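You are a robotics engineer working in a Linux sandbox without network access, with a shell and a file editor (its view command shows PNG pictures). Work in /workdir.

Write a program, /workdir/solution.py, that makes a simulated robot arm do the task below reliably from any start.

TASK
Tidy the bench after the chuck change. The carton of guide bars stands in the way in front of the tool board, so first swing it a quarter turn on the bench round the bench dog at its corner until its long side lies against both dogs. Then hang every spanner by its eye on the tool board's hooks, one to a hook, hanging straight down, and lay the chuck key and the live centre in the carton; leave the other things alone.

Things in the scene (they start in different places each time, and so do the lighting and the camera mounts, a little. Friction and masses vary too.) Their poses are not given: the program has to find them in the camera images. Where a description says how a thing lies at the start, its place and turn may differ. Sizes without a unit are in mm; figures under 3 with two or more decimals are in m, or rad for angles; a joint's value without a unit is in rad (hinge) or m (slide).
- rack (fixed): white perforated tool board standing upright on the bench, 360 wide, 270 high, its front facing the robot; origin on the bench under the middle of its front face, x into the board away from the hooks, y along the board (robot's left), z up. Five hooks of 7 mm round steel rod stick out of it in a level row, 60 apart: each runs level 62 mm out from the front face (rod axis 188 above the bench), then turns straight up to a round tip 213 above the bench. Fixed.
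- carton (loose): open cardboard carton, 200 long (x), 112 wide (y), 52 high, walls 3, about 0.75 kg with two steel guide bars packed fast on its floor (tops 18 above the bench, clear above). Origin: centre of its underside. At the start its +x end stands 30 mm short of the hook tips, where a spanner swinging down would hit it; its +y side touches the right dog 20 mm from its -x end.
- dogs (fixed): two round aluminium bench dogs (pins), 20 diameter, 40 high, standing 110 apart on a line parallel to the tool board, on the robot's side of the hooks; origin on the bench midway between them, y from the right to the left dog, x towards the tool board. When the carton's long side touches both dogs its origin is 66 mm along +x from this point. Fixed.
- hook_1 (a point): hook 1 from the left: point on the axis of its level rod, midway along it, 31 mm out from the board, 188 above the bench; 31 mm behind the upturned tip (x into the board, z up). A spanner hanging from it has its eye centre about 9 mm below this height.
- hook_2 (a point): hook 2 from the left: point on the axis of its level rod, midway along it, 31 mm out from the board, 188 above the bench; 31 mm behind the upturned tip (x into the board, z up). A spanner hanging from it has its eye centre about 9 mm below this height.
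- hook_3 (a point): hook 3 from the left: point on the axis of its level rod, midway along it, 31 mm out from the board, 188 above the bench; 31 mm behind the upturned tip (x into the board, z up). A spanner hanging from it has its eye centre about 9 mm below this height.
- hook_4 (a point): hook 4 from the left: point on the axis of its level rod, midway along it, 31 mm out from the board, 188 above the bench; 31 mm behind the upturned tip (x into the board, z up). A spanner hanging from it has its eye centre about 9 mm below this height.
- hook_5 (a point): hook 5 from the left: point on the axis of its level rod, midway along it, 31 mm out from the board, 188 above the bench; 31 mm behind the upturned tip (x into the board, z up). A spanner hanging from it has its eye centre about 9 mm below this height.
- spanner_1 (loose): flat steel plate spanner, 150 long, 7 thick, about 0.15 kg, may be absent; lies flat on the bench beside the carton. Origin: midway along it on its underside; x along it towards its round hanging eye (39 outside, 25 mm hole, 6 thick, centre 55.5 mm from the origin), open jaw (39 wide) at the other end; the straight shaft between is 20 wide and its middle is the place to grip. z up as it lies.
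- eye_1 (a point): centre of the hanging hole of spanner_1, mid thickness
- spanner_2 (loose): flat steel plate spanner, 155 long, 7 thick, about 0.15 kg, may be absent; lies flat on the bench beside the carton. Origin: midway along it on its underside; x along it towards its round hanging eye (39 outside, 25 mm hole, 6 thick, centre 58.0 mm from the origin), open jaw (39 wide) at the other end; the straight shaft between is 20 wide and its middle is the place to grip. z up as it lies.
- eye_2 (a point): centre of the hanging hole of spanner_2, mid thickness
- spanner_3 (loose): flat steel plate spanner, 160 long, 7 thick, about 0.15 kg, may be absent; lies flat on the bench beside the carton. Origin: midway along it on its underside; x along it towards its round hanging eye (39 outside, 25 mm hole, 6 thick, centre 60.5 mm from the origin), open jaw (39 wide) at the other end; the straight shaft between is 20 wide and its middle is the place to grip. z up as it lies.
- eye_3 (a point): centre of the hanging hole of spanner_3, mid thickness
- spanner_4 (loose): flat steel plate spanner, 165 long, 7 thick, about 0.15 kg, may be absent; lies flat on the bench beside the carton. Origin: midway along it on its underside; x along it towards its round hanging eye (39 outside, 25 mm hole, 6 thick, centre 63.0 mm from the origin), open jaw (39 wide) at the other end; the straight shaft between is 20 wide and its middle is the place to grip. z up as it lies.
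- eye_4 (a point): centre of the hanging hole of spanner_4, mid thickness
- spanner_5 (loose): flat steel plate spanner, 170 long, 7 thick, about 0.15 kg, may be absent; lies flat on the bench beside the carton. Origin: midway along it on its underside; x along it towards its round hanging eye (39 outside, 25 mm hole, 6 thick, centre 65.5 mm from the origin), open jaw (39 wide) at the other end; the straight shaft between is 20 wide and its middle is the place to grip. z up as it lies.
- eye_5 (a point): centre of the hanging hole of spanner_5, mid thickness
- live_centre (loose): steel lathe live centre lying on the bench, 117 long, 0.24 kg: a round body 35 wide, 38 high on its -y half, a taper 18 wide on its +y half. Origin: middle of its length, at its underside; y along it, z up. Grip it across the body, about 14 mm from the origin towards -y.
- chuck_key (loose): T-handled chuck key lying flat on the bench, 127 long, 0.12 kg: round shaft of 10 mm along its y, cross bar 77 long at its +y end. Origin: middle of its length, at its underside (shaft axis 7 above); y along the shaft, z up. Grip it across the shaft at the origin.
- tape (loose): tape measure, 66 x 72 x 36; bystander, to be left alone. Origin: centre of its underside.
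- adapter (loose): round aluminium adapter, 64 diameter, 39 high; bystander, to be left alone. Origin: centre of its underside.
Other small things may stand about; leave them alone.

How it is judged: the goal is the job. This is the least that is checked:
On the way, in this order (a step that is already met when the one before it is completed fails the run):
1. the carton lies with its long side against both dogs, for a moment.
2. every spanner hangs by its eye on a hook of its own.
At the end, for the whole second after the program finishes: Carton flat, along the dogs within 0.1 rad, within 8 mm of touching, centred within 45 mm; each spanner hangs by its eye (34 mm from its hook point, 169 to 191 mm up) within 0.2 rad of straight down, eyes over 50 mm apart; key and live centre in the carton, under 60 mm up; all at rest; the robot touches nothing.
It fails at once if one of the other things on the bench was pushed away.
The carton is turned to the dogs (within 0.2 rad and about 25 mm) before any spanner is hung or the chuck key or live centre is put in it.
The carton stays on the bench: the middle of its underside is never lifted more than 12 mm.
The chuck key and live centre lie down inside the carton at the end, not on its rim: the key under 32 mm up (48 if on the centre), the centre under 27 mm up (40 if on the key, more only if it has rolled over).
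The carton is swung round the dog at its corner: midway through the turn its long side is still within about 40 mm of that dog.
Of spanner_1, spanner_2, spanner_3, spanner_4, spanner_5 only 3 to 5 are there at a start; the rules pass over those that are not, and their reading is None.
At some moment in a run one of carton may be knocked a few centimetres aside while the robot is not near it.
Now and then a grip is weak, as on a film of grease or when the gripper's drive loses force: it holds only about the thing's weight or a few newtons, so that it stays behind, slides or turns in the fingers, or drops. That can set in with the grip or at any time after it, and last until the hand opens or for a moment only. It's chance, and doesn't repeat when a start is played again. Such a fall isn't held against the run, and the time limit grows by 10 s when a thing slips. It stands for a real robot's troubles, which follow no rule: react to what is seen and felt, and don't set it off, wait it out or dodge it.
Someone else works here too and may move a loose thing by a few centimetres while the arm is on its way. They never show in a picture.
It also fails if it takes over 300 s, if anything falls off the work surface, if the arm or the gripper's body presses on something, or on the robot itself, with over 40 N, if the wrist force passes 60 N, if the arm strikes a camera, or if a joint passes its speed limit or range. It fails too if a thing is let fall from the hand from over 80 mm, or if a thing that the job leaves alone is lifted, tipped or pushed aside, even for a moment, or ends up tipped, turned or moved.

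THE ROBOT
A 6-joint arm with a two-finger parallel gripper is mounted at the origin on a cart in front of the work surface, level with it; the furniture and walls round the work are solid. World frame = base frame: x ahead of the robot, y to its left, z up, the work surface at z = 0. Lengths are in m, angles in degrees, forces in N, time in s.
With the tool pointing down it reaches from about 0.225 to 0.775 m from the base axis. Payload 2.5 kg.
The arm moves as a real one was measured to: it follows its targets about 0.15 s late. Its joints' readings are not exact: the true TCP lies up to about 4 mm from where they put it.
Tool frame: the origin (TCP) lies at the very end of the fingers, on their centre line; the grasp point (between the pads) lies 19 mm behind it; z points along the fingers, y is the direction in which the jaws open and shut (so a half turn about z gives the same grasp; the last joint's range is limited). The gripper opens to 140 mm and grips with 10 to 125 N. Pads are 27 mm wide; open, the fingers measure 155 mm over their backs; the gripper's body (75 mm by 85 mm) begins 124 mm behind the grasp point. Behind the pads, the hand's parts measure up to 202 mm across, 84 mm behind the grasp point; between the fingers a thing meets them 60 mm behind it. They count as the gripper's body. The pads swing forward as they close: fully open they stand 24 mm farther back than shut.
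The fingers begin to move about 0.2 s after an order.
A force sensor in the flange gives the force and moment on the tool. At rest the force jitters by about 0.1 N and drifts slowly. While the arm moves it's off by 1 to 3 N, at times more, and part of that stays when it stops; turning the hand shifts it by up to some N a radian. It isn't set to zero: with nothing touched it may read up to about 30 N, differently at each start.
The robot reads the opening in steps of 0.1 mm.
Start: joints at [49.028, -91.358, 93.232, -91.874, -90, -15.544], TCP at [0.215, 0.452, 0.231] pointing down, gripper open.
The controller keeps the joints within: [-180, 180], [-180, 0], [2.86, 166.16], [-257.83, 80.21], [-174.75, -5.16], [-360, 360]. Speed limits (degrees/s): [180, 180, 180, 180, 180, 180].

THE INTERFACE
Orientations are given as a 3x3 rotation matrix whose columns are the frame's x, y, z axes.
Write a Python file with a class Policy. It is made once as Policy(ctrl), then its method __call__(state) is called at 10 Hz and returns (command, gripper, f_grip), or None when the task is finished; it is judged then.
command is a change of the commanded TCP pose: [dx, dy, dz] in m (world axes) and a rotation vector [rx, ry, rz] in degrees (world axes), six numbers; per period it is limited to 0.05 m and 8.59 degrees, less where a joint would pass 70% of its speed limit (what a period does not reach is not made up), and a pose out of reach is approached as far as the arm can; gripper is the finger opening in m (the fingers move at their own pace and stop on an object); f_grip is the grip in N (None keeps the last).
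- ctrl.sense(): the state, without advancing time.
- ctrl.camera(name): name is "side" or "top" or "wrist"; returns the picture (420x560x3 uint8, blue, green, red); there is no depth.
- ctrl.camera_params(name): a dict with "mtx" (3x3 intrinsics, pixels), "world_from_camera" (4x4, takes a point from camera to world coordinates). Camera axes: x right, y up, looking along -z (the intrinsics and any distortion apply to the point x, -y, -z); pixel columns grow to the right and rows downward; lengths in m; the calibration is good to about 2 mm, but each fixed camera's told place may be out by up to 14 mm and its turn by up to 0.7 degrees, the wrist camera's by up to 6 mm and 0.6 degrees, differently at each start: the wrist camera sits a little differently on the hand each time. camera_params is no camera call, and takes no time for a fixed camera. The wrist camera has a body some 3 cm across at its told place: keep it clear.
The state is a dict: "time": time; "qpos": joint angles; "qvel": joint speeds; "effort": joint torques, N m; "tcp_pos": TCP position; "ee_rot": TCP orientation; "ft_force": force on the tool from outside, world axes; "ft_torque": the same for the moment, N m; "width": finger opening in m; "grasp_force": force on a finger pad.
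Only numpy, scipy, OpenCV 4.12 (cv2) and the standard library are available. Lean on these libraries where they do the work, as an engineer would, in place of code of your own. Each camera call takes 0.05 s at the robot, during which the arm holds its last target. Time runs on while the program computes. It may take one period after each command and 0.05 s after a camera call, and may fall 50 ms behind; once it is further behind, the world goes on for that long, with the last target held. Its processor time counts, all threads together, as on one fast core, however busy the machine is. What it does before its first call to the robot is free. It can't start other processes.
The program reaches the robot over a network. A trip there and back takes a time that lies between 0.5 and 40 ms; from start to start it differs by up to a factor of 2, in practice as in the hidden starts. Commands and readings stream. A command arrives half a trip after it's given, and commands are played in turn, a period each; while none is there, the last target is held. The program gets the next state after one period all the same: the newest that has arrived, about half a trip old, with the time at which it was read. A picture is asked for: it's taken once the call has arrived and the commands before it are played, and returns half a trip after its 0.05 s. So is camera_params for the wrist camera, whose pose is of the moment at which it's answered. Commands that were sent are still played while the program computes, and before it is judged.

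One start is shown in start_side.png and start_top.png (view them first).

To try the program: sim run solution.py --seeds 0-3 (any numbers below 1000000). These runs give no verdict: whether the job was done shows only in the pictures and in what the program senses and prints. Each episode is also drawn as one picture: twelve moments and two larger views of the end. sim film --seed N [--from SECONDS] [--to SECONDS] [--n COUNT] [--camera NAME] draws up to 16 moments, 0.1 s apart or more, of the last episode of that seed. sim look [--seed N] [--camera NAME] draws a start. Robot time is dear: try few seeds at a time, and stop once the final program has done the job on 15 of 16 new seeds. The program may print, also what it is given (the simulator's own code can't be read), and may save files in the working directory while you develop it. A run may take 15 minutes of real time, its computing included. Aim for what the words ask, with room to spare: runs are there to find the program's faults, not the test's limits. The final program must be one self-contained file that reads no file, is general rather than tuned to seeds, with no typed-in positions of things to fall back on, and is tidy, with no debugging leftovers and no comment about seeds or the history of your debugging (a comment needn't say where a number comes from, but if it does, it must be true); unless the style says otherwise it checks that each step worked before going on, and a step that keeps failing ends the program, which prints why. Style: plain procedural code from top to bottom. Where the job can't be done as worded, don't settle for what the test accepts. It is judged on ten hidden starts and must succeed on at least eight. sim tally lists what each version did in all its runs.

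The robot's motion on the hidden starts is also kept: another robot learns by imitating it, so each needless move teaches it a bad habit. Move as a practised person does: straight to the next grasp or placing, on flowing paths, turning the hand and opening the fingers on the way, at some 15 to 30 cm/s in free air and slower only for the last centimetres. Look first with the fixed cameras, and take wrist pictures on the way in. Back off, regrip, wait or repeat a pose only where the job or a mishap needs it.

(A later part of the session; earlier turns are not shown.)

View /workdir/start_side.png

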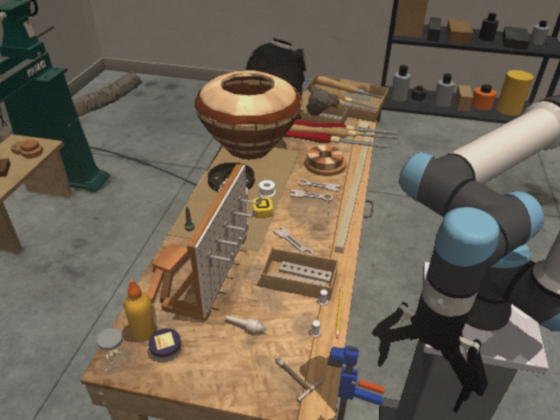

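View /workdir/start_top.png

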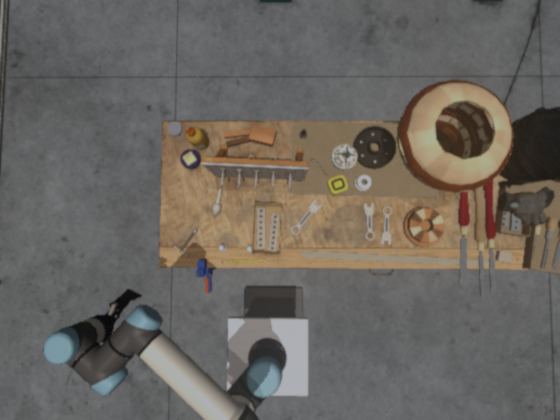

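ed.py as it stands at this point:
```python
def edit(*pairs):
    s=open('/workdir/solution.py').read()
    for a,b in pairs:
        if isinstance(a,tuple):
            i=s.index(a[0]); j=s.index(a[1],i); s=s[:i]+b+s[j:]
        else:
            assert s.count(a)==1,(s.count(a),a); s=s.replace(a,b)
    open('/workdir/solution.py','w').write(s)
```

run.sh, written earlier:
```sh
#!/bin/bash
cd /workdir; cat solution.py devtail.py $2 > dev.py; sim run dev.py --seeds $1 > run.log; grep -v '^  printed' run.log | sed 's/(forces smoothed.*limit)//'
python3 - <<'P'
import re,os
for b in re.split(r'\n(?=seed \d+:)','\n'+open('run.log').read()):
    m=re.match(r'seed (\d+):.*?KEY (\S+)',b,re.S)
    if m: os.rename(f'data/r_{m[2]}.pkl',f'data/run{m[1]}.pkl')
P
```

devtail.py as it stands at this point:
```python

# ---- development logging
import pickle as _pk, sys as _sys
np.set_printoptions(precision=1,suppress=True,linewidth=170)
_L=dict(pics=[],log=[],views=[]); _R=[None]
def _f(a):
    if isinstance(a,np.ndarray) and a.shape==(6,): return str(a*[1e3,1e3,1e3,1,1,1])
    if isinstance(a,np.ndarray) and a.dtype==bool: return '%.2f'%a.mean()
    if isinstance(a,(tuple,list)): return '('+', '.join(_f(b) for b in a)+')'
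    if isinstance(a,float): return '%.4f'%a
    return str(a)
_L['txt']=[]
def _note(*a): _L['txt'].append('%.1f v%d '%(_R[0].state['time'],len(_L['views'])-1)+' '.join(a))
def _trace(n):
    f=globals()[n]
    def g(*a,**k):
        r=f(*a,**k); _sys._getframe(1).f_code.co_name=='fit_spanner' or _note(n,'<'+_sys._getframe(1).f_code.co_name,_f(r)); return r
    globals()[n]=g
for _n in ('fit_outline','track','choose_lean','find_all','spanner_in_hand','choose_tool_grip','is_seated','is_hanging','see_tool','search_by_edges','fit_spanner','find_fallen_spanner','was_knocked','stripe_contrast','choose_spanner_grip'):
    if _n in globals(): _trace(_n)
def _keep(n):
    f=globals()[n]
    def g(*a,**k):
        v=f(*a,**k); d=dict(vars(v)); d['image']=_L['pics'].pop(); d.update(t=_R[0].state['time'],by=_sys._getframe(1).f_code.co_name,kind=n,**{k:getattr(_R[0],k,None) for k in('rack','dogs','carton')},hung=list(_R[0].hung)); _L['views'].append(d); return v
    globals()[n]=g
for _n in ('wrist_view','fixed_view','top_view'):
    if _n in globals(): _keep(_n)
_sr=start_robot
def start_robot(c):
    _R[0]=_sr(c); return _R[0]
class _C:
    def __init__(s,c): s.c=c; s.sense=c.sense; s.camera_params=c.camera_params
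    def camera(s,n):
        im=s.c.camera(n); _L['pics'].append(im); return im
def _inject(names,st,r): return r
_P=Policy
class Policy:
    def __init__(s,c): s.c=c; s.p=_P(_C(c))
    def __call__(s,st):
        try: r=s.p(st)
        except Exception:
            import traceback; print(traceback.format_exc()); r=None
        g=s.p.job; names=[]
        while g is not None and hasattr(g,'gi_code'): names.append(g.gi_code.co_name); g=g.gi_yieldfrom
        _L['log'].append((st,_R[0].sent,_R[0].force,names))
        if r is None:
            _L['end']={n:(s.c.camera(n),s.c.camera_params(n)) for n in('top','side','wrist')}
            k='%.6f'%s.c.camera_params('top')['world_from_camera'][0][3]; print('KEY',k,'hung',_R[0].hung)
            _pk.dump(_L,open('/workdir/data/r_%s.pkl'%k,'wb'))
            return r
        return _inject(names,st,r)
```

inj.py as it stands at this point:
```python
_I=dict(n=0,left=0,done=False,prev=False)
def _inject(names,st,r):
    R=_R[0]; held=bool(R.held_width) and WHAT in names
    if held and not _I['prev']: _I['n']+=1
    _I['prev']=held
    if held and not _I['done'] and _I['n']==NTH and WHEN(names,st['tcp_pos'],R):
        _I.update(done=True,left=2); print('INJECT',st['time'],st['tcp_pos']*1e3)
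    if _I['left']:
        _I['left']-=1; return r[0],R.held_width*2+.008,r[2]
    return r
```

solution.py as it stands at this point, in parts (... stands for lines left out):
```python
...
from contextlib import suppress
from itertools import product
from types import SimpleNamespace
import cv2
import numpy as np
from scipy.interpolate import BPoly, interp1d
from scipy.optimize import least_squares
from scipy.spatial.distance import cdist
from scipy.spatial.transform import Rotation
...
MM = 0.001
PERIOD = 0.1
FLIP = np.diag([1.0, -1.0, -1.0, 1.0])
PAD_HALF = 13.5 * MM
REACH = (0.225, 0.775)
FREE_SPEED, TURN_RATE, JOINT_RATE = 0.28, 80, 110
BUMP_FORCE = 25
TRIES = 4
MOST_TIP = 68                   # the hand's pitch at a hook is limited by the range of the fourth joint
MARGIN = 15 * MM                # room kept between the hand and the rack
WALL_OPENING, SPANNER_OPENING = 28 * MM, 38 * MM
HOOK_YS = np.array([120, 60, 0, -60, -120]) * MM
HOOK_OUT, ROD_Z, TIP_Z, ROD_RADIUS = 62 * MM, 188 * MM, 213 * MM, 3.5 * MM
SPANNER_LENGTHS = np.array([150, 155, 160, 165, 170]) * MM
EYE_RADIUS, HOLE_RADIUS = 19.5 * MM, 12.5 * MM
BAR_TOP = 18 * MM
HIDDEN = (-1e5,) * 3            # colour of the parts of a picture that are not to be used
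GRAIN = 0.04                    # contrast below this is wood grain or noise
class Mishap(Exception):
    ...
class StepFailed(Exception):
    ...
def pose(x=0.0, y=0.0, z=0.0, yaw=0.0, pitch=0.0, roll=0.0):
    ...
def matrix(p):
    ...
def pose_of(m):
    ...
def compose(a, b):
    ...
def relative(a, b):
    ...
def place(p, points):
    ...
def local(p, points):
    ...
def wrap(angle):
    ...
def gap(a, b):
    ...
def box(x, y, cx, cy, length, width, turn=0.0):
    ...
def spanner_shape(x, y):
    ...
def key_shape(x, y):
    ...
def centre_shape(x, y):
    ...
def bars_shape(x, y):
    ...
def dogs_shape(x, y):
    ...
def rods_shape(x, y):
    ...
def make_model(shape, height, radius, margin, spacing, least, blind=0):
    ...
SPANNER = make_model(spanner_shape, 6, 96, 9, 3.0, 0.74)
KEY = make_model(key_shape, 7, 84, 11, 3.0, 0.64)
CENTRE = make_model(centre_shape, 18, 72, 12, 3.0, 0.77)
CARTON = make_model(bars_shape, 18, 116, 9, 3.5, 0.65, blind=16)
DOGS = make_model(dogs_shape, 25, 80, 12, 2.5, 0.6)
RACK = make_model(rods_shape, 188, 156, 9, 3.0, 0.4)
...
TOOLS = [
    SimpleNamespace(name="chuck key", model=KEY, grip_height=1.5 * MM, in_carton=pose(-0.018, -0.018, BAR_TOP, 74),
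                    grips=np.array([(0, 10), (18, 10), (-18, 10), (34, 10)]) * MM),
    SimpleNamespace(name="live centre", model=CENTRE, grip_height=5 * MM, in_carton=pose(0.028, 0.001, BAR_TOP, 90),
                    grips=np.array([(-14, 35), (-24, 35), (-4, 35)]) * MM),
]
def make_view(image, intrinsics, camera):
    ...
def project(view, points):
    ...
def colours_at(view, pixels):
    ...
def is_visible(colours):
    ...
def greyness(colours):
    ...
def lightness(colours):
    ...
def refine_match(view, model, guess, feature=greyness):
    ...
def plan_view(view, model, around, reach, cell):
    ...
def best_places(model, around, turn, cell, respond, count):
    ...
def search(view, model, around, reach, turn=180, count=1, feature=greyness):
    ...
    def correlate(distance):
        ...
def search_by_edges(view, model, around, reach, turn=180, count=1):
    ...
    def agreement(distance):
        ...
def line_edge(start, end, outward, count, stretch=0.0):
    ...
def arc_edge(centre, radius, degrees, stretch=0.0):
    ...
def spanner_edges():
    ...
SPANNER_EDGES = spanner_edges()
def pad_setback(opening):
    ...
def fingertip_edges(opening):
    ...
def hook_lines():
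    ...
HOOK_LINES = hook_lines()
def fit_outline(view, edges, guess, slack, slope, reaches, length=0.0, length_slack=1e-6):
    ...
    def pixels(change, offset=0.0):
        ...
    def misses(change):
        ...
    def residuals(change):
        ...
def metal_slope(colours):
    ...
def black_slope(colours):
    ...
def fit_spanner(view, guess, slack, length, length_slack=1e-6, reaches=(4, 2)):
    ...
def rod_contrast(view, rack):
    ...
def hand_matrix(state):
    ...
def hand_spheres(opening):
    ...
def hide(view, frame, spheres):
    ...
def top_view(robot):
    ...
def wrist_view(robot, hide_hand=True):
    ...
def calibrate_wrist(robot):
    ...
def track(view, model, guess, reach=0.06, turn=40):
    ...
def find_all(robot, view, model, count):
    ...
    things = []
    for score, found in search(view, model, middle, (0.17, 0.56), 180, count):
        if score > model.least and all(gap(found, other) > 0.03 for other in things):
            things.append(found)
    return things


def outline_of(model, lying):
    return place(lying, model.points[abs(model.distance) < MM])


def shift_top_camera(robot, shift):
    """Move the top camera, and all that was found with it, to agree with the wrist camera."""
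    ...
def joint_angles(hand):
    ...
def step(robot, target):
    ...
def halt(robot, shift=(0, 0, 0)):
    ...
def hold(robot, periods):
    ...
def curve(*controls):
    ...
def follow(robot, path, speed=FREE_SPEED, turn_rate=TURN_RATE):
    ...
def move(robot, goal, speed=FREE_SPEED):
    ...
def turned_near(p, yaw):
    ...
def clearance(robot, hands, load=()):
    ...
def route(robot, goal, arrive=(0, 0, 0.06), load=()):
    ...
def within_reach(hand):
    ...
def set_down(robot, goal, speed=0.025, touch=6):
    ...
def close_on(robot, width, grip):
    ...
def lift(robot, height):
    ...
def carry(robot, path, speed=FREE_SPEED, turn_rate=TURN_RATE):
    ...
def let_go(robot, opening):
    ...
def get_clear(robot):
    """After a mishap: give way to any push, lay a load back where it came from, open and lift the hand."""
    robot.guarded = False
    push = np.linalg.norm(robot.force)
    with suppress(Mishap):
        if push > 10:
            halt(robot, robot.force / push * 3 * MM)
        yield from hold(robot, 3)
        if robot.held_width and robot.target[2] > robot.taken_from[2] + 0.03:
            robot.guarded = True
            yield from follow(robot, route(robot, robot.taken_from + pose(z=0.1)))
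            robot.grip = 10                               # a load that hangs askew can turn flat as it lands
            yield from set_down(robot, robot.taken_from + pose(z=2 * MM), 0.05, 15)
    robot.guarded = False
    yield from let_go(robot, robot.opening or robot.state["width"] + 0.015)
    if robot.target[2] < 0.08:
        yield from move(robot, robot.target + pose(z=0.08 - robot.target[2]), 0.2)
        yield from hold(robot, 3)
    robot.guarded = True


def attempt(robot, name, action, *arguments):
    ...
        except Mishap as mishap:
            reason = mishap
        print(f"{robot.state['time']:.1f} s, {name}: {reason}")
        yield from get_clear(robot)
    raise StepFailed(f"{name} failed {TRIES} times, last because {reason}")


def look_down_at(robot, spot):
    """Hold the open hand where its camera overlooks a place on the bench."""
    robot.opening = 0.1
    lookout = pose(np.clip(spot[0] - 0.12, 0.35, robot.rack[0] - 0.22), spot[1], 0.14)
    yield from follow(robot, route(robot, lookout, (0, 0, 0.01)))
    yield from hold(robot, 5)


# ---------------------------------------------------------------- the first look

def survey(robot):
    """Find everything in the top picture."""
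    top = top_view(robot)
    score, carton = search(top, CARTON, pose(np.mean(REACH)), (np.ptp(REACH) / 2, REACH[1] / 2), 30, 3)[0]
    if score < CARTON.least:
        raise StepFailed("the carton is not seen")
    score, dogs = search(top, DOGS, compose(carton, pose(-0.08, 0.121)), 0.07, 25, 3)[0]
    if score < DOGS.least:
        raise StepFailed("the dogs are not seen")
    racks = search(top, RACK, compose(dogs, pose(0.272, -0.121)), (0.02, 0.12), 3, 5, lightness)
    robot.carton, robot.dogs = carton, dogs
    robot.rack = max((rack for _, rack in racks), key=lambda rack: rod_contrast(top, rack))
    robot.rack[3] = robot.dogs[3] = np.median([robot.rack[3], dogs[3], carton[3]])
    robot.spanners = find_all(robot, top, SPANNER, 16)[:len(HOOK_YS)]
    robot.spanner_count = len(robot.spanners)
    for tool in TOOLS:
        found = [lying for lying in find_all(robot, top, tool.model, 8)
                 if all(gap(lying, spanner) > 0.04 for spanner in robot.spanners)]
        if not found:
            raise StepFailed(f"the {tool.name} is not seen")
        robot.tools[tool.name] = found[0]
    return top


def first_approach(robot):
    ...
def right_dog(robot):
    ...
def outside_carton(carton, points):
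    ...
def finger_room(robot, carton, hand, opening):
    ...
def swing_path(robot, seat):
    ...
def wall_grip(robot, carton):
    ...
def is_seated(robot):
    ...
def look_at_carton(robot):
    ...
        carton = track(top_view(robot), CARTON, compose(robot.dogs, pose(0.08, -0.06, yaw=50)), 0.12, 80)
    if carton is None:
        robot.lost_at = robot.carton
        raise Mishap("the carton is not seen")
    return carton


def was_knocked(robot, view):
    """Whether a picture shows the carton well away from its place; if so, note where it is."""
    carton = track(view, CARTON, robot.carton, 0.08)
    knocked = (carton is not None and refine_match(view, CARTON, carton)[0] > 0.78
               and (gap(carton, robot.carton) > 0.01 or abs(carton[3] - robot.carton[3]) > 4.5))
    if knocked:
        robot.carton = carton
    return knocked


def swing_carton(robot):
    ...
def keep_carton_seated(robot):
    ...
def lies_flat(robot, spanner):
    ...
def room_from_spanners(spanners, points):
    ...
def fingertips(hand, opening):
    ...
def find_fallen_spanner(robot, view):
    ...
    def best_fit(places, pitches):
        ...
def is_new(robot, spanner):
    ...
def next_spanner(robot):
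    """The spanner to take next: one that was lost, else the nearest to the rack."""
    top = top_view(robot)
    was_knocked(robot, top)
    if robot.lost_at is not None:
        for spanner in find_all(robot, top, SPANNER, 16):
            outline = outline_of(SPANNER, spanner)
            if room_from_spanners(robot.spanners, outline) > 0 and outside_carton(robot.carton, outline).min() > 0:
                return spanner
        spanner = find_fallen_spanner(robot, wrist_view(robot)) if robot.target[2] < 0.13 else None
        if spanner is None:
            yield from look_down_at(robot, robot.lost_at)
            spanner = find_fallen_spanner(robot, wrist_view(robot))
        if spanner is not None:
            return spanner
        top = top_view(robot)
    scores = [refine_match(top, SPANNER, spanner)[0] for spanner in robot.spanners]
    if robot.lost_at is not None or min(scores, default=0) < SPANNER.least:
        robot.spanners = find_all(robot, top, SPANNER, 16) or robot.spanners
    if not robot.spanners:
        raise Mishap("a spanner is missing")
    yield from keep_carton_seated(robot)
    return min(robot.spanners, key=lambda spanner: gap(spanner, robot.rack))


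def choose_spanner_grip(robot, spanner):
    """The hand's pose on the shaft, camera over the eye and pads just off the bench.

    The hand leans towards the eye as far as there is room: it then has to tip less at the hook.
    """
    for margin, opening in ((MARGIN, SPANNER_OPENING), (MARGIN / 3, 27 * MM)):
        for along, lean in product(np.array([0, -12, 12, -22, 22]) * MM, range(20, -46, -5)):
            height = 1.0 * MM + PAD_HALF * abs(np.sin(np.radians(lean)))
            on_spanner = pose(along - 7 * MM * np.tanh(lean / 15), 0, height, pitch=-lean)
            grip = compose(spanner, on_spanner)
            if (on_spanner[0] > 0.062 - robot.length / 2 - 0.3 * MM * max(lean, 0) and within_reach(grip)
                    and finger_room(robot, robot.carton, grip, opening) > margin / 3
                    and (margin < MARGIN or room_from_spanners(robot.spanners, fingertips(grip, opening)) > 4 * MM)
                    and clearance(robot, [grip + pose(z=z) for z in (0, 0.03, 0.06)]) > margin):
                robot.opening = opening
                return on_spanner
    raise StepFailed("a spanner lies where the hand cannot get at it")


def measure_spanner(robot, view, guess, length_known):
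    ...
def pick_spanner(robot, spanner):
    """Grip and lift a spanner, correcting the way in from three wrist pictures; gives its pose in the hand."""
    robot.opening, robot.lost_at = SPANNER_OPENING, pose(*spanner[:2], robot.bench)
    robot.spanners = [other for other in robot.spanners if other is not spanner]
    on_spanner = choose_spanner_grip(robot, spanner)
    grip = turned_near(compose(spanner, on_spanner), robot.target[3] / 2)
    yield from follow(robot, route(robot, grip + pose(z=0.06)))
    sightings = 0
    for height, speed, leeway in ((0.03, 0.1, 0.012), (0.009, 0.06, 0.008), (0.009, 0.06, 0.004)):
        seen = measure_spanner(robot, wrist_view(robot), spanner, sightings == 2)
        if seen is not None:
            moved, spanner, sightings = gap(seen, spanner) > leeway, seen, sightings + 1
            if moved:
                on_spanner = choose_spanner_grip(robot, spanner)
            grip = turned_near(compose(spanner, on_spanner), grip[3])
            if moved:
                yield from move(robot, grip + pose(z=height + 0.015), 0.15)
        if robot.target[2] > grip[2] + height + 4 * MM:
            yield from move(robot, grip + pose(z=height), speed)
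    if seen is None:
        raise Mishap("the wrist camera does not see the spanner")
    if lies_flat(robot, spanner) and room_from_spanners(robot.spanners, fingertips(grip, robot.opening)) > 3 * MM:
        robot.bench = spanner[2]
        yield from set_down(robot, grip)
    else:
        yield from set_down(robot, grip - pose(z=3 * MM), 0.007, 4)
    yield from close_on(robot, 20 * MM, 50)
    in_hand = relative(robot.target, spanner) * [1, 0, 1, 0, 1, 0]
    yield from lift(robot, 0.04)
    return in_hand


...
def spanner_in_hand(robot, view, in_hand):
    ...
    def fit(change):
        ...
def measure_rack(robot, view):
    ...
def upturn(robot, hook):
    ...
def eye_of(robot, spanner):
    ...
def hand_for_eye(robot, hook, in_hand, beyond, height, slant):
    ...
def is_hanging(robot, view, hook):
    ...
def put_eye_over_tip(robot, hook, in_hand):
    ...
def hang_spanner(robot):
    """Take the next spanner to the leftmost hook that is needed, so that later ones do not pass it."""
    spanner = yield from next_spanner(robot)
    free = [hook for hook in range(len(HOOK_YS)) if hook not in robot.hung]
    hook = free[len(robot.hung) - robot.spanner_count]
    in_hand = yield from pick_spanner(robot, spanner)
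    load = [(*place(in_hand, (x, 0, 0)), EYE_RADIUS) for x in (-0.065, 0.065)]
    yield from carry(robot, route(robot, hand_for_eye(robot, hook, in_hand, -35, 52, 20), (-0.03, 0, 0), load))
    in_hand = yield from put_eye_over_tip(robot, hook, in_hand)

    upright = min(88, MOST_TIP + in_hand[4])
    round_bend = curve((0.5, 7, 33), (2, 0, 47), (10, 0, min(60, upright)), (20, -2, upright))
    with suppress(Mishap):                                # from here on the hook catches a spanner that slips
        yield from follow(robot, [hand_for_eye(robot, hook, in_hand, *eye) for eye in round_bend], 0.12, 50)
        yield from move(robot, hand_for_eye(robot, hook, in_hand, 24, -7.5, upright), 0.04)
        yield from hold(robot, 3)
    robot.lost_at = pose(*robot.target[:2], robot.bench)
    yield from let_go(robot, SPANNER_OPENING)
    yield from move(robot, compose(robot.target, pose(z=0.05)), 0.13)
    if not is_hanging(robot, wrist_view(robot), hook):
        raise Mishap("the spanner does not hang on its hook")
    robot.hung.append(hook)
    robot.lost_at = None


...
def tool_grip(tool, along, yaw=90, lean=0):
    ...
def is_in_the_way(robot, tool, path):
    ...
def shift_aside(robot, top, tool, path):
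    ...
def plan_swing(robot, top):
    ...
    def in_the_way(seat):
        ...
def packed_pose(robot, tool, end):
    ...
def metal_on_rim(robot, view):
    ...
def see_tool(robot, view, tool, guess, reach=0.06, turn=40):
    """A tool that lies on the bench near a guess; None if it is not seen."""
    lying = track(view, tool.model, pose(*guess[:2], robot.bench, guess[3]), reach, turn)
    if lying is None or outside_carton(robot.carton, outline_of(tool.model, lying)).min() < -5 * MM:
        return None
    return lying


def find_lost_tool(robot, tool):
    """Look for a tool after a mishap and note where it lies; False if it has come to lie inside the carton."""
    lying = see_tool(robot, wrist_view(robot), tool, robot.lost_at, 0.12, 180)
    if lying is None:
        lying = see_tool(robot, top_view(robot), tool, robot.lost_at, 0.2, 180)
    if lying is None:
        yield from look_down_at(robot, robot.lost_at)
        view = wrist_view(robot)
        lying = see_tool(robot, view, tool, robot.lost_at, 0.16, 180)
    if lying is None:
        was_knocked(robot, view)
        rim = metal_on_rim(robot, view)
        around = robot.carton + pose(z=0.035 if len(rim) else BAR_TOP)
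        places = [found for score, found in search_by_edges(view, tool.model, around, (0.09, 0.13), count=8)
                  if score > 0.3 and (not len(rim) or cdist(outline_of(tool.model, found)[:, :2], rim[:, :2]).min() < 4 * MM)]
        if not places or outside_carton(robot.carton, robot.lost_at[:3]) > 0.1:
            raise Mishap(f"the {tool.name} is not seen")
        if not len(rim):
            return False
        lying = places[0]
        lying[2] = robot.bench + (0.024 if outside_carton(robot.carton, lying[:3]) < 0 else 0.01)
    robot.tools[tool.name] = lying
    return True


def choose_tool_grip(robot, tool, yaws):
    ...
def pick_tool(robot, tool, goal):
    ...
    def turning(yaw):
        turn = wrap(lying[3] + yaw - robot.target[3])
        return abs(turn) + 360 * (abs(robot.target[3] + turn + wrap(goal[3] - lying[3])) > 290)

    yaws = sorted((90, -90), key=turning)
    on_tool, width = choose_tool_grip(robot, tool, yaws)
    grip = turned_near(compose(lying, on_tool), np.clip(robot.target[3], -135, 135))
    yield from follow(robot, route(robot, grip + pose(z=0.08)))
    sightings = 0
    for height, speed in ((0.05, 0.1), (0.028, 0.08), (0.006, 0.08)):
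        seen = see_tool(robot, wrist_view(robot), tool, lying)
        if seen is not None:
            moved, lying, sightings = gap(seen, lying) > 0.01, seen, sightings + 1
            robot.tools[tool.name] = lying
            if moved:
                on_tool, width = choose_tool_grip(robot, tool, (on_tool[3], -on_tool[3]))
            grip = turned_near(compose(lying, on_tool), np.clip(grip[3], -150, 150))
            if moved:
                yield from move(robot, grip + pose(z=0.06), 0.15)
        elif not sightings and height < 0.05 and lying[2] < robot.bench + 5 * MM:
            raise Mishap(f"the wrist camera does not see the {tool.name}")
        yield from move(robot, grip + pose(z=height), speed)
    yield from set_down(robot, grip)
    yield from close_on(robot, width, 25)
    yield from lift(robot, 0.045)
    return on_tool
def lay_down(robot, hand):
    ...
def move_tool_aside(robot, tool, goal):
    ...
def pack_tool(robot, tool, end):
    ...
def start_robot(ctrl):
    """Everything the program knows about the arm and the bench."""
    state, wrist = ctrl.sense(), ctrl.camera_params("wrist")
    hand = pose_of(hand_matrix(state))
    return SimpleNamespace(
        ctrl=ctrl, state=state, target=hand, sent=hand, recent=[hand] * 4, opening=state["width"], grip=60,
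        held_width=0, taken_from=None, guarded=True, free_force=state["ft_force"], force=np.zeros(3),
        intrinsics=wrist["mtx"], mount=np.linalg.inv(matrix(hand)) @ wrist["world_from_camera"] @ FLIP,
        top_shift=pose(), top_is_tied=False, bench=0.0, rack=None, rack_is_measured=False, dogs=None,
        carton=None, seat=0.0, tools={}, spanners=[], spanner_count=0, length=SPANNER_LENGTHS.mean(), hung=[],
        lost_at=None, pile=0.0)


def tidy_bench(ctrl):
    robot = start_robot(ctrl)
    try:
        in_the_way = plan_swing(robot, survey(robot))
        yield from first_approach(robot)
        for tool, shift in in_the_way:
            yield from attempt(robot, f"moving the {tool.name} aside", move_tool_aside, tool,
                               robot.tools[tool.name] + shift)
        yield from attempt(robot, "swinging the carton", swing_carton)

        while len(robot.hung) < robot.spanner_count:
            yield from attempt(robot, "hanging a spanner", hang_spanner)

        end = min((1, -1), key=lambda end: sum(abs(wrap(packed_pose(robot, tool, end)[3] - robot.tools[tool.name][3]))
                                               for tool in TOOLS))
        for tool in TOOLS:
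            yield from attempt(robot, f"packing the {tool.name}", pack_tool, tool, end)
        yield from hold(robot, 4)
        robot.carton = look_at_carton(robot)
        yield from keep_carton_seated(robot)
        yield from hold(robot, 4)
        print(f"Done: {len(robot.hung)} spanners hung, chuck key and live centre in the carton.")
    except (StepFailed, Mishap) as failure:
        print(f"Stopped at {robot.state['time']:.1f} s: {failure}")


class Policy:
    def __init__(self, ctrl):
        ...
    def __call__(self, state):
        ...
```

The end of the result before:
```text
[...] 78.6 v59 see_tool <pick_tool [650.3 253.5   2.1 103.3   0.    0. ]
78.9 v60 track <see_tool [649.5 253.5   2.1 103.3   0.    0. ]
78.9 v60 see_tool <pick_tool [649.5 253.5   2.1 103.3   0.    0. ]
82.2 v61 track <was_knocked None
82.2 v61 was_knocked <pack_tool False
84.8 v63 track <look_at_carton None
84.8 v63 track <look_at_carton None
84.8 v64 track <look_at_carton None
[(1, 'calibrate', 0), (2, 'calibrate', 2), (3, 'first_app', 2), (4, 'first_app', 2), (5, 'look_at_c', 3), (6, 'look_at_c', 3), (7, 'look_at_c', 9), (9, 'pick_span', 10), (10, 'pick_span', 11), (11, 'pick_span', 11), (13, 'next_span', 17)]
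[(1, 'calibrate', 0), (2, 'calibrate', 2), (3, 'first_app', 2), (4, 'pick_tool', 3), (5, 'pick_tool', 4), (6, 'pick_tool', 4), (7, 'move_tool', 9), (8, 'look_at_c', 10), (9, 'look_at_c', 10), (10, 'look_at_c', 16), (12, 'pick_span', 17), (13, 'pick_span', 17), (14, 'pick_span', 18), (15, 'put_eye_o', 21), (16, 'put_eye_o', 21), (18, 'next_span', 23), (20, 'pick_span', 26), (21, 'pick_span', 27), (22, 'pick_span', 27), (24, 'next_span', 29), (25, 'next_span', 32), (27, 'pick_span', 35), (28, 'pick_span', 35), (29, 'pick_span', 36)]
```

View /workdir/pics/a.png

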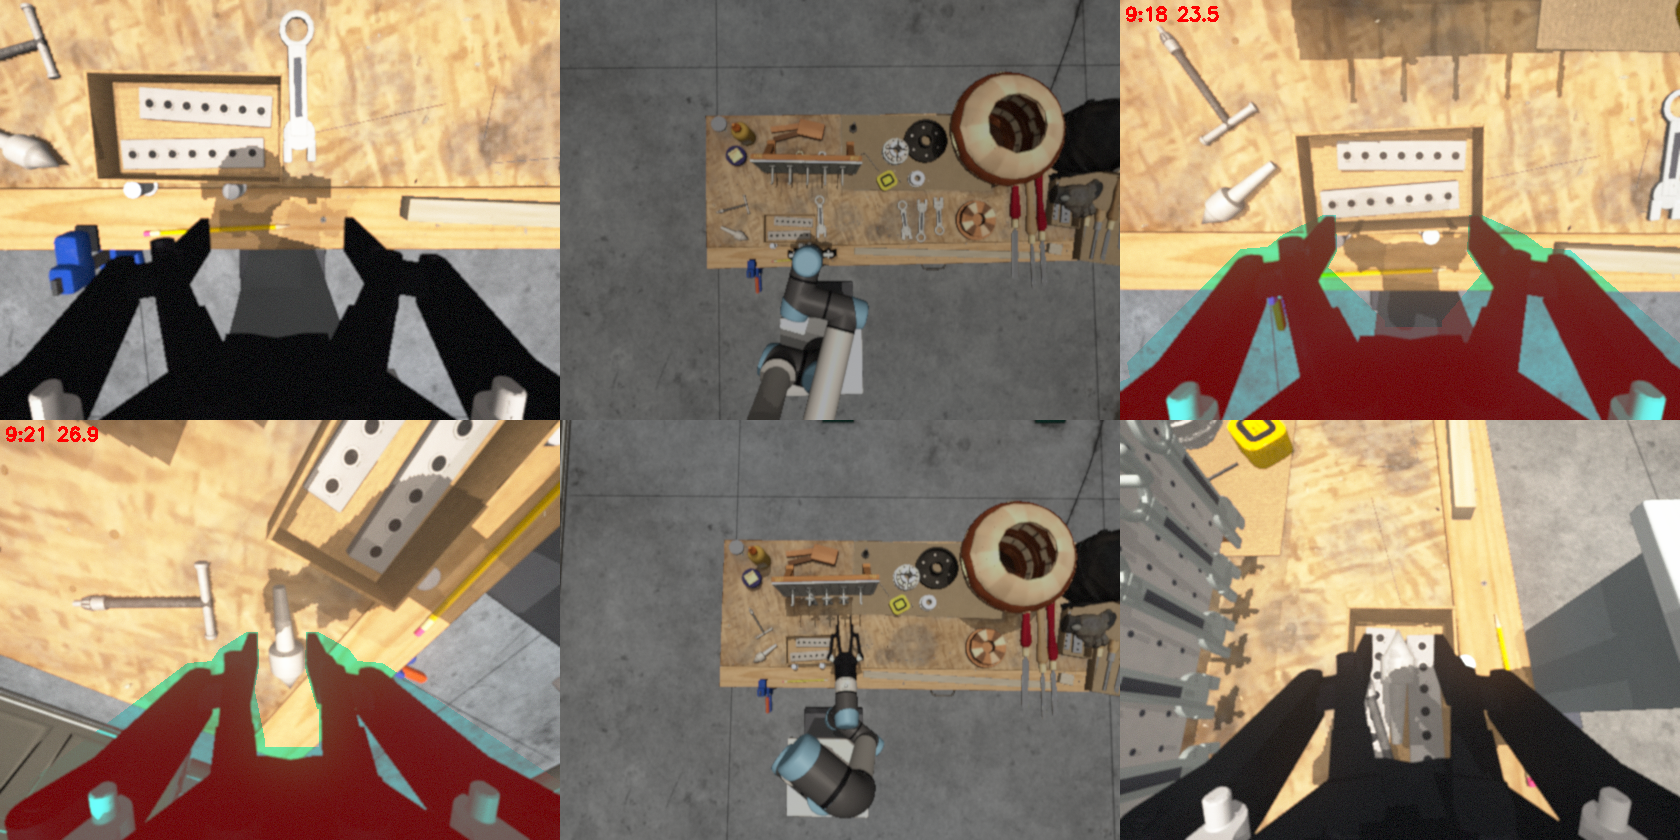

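```bash
cd /workdir; python3 - <<'E'
from ed import edit
edit((("    robot.spanners = find_all(robot, top, SPANNER, 16)[:len","    return top"),'''    for tool in TOOLS:
        found = find_all(robot, top, tool.model, 8)
        if not found:
            raise StepFailed(f"the {tool.name} is not seen")
        robot.tools[tool.name] = found[0]
    robot.spanners = find_spanners(robot, top)
    robot.spanner_count = len(robot.spanners)
'''),
("def outline_of(",'''def find_spanners(robot, view):
    return [spanner for spanner in find_all(robot, view, SPANNER, 18)
            if all(gap(spanner, tool) > 0.05 for tool in robot.tools.values())][:len(HOOK_YS)]


def outline_of('''),
(("def look_down_at","# ---------------------------------------------------------------- the first"),'''def look_from(robot, hand):
    robot.opening = 0.08
    yield from follow(robot, route(robot, hand, (0, 0, 0.01)))
    yield from hold(robot, 4)
    return wrist_view(robot)


def look_down_at(robot, spot):
    """A wrist picture that overlooks a place on the bench."""
    view = yield from look_from(robot, pose(np.clip(spot[0] - 0.07, 0.35, robot.rack[0] - 0.18), spot[1], 0.14, pitch=8))
    was_knocked(robot, view)
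    return view


'''),
("            yield from look_down_at(robot, robot.lost_at)\n            spanner = find_fallen_spanner(robot, wrist_view(robot))","            spanner = find_fallen_spanner(robot, (yield from look_down_at(robot, robot.lost_at)))"),
("        yield from look_down_at(robot, robot.lost_at)\n        view = wrist_view(robot)\n","        view = yield from look_down_at(robot, robot.lost_at)\n"),
("        was_knocked(robot, view)\n        rim =","        rim ="),
("for spanner in find_all(robot, top, SPANNER, 16):","for spanner in find_spanners(robot, top):"),
("find_all(robot, top, SPANNER, 16) or robot.spanners","find_spanners(robot, top) or robot.spanners"),
("    The hand leans towards the eye as far as there is room: it then has to tip less at the hook.\n","    The hand leans towards the eye as far as there is room: it then has to tip less at the hook.\n    None if there is no room for any grip.\n"),
('''    raise StepFailed("a spanner lies where the hand cannot get at it")
''','''    return None


def drag_clear(robot, spanner):
    """Put a corner of the shut fingers in a spanner's eye and pull it to the free bench beside the carton."""
    robot.opening = 0.0
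    eye, free = eye_of(robot, spanner), place(robot.dogs, (0.06, -0.21, 0))
    eye[2] = max(eye[2] - MM, robot.bench + 2 * MM)
    for yaw, pitch in product((0, -25, 25, -50, 50, -90, 90), (35, 50)):
        hand = compose(pose(*eye, yaw, pitch), pose(PAD_HALF))
        path = curve(hand, hand + pose(y=free[1] - eye[1]), hand + pose(*(free - eye)[:2]))
        way_in = compose(hand, pose(z=0.07)) + pose(z=0.015)
        if (within_reach(hand) and clearance(robot, [way_in, *path]) > 3 * MM
                and min(finger_room(robot, robot.carton, p, 0) for p in [way_in, *path]) > 0):
            break
    else:
        raise StepFailed("a spanner lies where the hand cannot get at it")
    yield from follow(robot, route(robot, way_in, (-0.02, 0, 0.03)))
    yield from move(robot, hand + pose(z=0.012), 0.1)
    yield from hold(robot, 3)
    yield from set_down(robot, hand, 0.007, 4)
    yield from follow(robot, path + robot.target - hand, 0.1)
    robot.lost_at = pose(*free[:2], robot.bench)
    raise Mishap("the spanner had to be pulled clear first")
'''),
("    grip = turned_near(compose(spanner, on_spanner), robot.target[3] / 2)","    if on_spanner is None:\n        yield from drag_clear(robot, spanner)\n    grip = turned_near(compose(spanner, on_spanner), robot.target[3] / 2)"),
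("                on_spanner = choose_spanner_grip(robot, spanner)\n            grip","                on_spanner = choose_spanner_grip(robot, spanner)\n            if on_spanner is None:\n                raise Mishap(\"there is no room to grip the spanner\")\n            grip"),
("    spanner = yield from next_spanner(robot)\n    free =","    free ="),
("    in_hand = yield from pick_spanner(robot, spanner)\n",'''    if robot.may_hang:
        robot.may_hang = False
        if is_hanging(robot, (yield from look_from(robot, compose(upturn(robot, hook), pose(-0.09, pitch=40)))), hook):
            return hook
    spanner = yield from next_spanner(robot)
    in_hand = yield from pick_spanner(robot, spanner)
'''),
("    in_hand = yield from put_eye_over_tip","    robot.may_hang = True\n    in_hand = yield from put_eye_over_tip"),
("    robot.hung.append(hook)\n    robot.lost_at = None\n","    return hook\n"),
("so that later ones do not pass it.","so that later ones do not pass it: gives the hook."),
('''            yield from attempt(robot, "hanging a spanner", hang_spanner)
''','''            robot.hung.append((yield from attempt(robot, "hanging a spanner", hang_spanner)))
            robot.lost_at, robot.may_hang = None, False
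'''),
("lost_at=None, pile","lost_at=None, may_hang=False, pile"),
("            robot.grip = 10    ","            robot.may_hang = False\n            robot.grip = 10    "),
("TRIES = 4","TRIES = 5"),
("    yield from set_down(robot, grip)\n    yield from close_on(robot, width, 25)\n","    yield from set_down(robot, grip)\n    if robot.hung and was_knocked(robot, top_view(robot)) and not is_seated(robot):\n        raise Mishap(\"the carton has left its place\")\n    yield from close_on(robot, width, 25)\n"),
(("        yield from hold(robot, 4)\n        robot.carton = look_at","        print(f\"Done"),'''        yield from attempt(robot, "the last look", last_look)
'''),
("def tidy_bench",'''def last_look(robot):
    """Come to rest upright over the carton and see that it still lies against the dogs."""
    if robot.lost_at is not None:
        yield from look_down_at(robot, robot.carton)
    yield from move(robot, robot.target * [1, 1, 1, 1, 0, 0])
    yield from hold(robot, 4)
    robot.carton, robot.lost_at = look_at_carton(robot), None
    yield from keep_carton_seated(robot)
    yield from hold(robot, 3)


def tidy_bench'''))
E
sed -i "s/=='fit_spanner' or/ in('fit_spanner','best_fit','fit','<listcomp>') or/" devtail.py
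mk(){ cat inj.py > $1; echo "WHAT,NTH,WHEN='$2',$3,lambda n,p,R:$4" >> $1; }
mk i2.py hang_spanner 1 "p[2]>.15 and p[1]>.0";  mk i3.py pack_tool 1 "outside_carton(R.carton,p)<.05 and p[2]>.07"; sed -i "s/and WHAT in names/and WHAT in names and ('swing_carton' in names)==(WHAT=='swing_carton')/" i?.py inj.py
./run.sh 7 i1.py; ./run.sh 9-10 i2.py; ./run.sh 11 i3.py
```

```text
seed 7: ran (75.44 s, 1.86 s of it while the program computed)
  peaks : {'wrist_N': 21.05, 'joint_speed': 0.62}; upsets: ['carton knocked at 14.6 s']
    INJECT 13.9 [ 537.2 -114.5  158.7]
    14.4 s, hanging a spanner: it slipped out of the fingers
    Done: 4 spanners hung, chuck key and live centre in the carton.
    KEY 0.495107 hung [1, 2, 3, 4]
seed 7 drawn, picture: /workdir/pics/film_41_7.png
1 run
seed 9: ran (80.03 s, 2.23 s of it while the program computed)
  peaks : {'wrist_N': 13.62, 'joint_speed': 0.61}; upsets: ['spanner_1 was moved 22 mm at 17.1 s', 'carton knocked at 49.1 s']
    INJECT 20.3083 [554.8  13.6 197.4]
    20.9 s, hanging a spanner: it slipped out of the fingers
    Done: 4 spanners hung, chuck key and live centre in the carton.
    KEY 0.479227 hung [1, 2, 3, 4]
seed 10: ran (81.08 s, 2.9 s of it while the program computed)
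  peaks : {'wrist_N': 20.31, 'joint_speed': 0.6}; upsets: ['carton knocked at 58.9 s']
    INJECT 14.95 [550.4   2.5 198.8]
    15.4 s, hanging a spanner: it slipped out of the fingers
    25.2 s, hanging a spanner: the wrist camera does not see the hooks
    37.3 s, hanging a spanner: the wrist camera does not see the hooks
    49.4 s, hanging a spanner: the wrist camera does not see the hooks
    61.4 s, hanging a spanner: the wrist camera does not see the hooks
    73.6 s, hanging a spanner: the wrist camera does not see the hooks
    Stopped at 79.6 s: hanging a spanner failed 5 times, last because the wrist camera does not see the hooks
    KEY 0.489779 hung [1]
seed 9 drawn, picture: /workdir/pics/film_43_9.png
seed 10 drawn, picture: /workdir/pics/film_43_10.png
2 run
seed 11: ran (72.67 s, 2.08 s of it while the program computed)
  peaks : {'wrist_N': 12.88, 'joint_speed': 0.62}; upsets: ['carton knocked at 32.3 s']
    INJECT 46.5333 [479.7 260.9 110.6]
    47.1 s, packing the chuck key: it slipped out of the fingers
    53.6 s, packing the chuck key: the fingers closed to 2 mm, not 10
    Done: 3 spanners hung, chuck key and live centre in the carton.
    KEY 0.473116 hung [2, 3, 4]
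seed 11 drawn, picture: /workdir/pics/film_44_11.png
1 run
```

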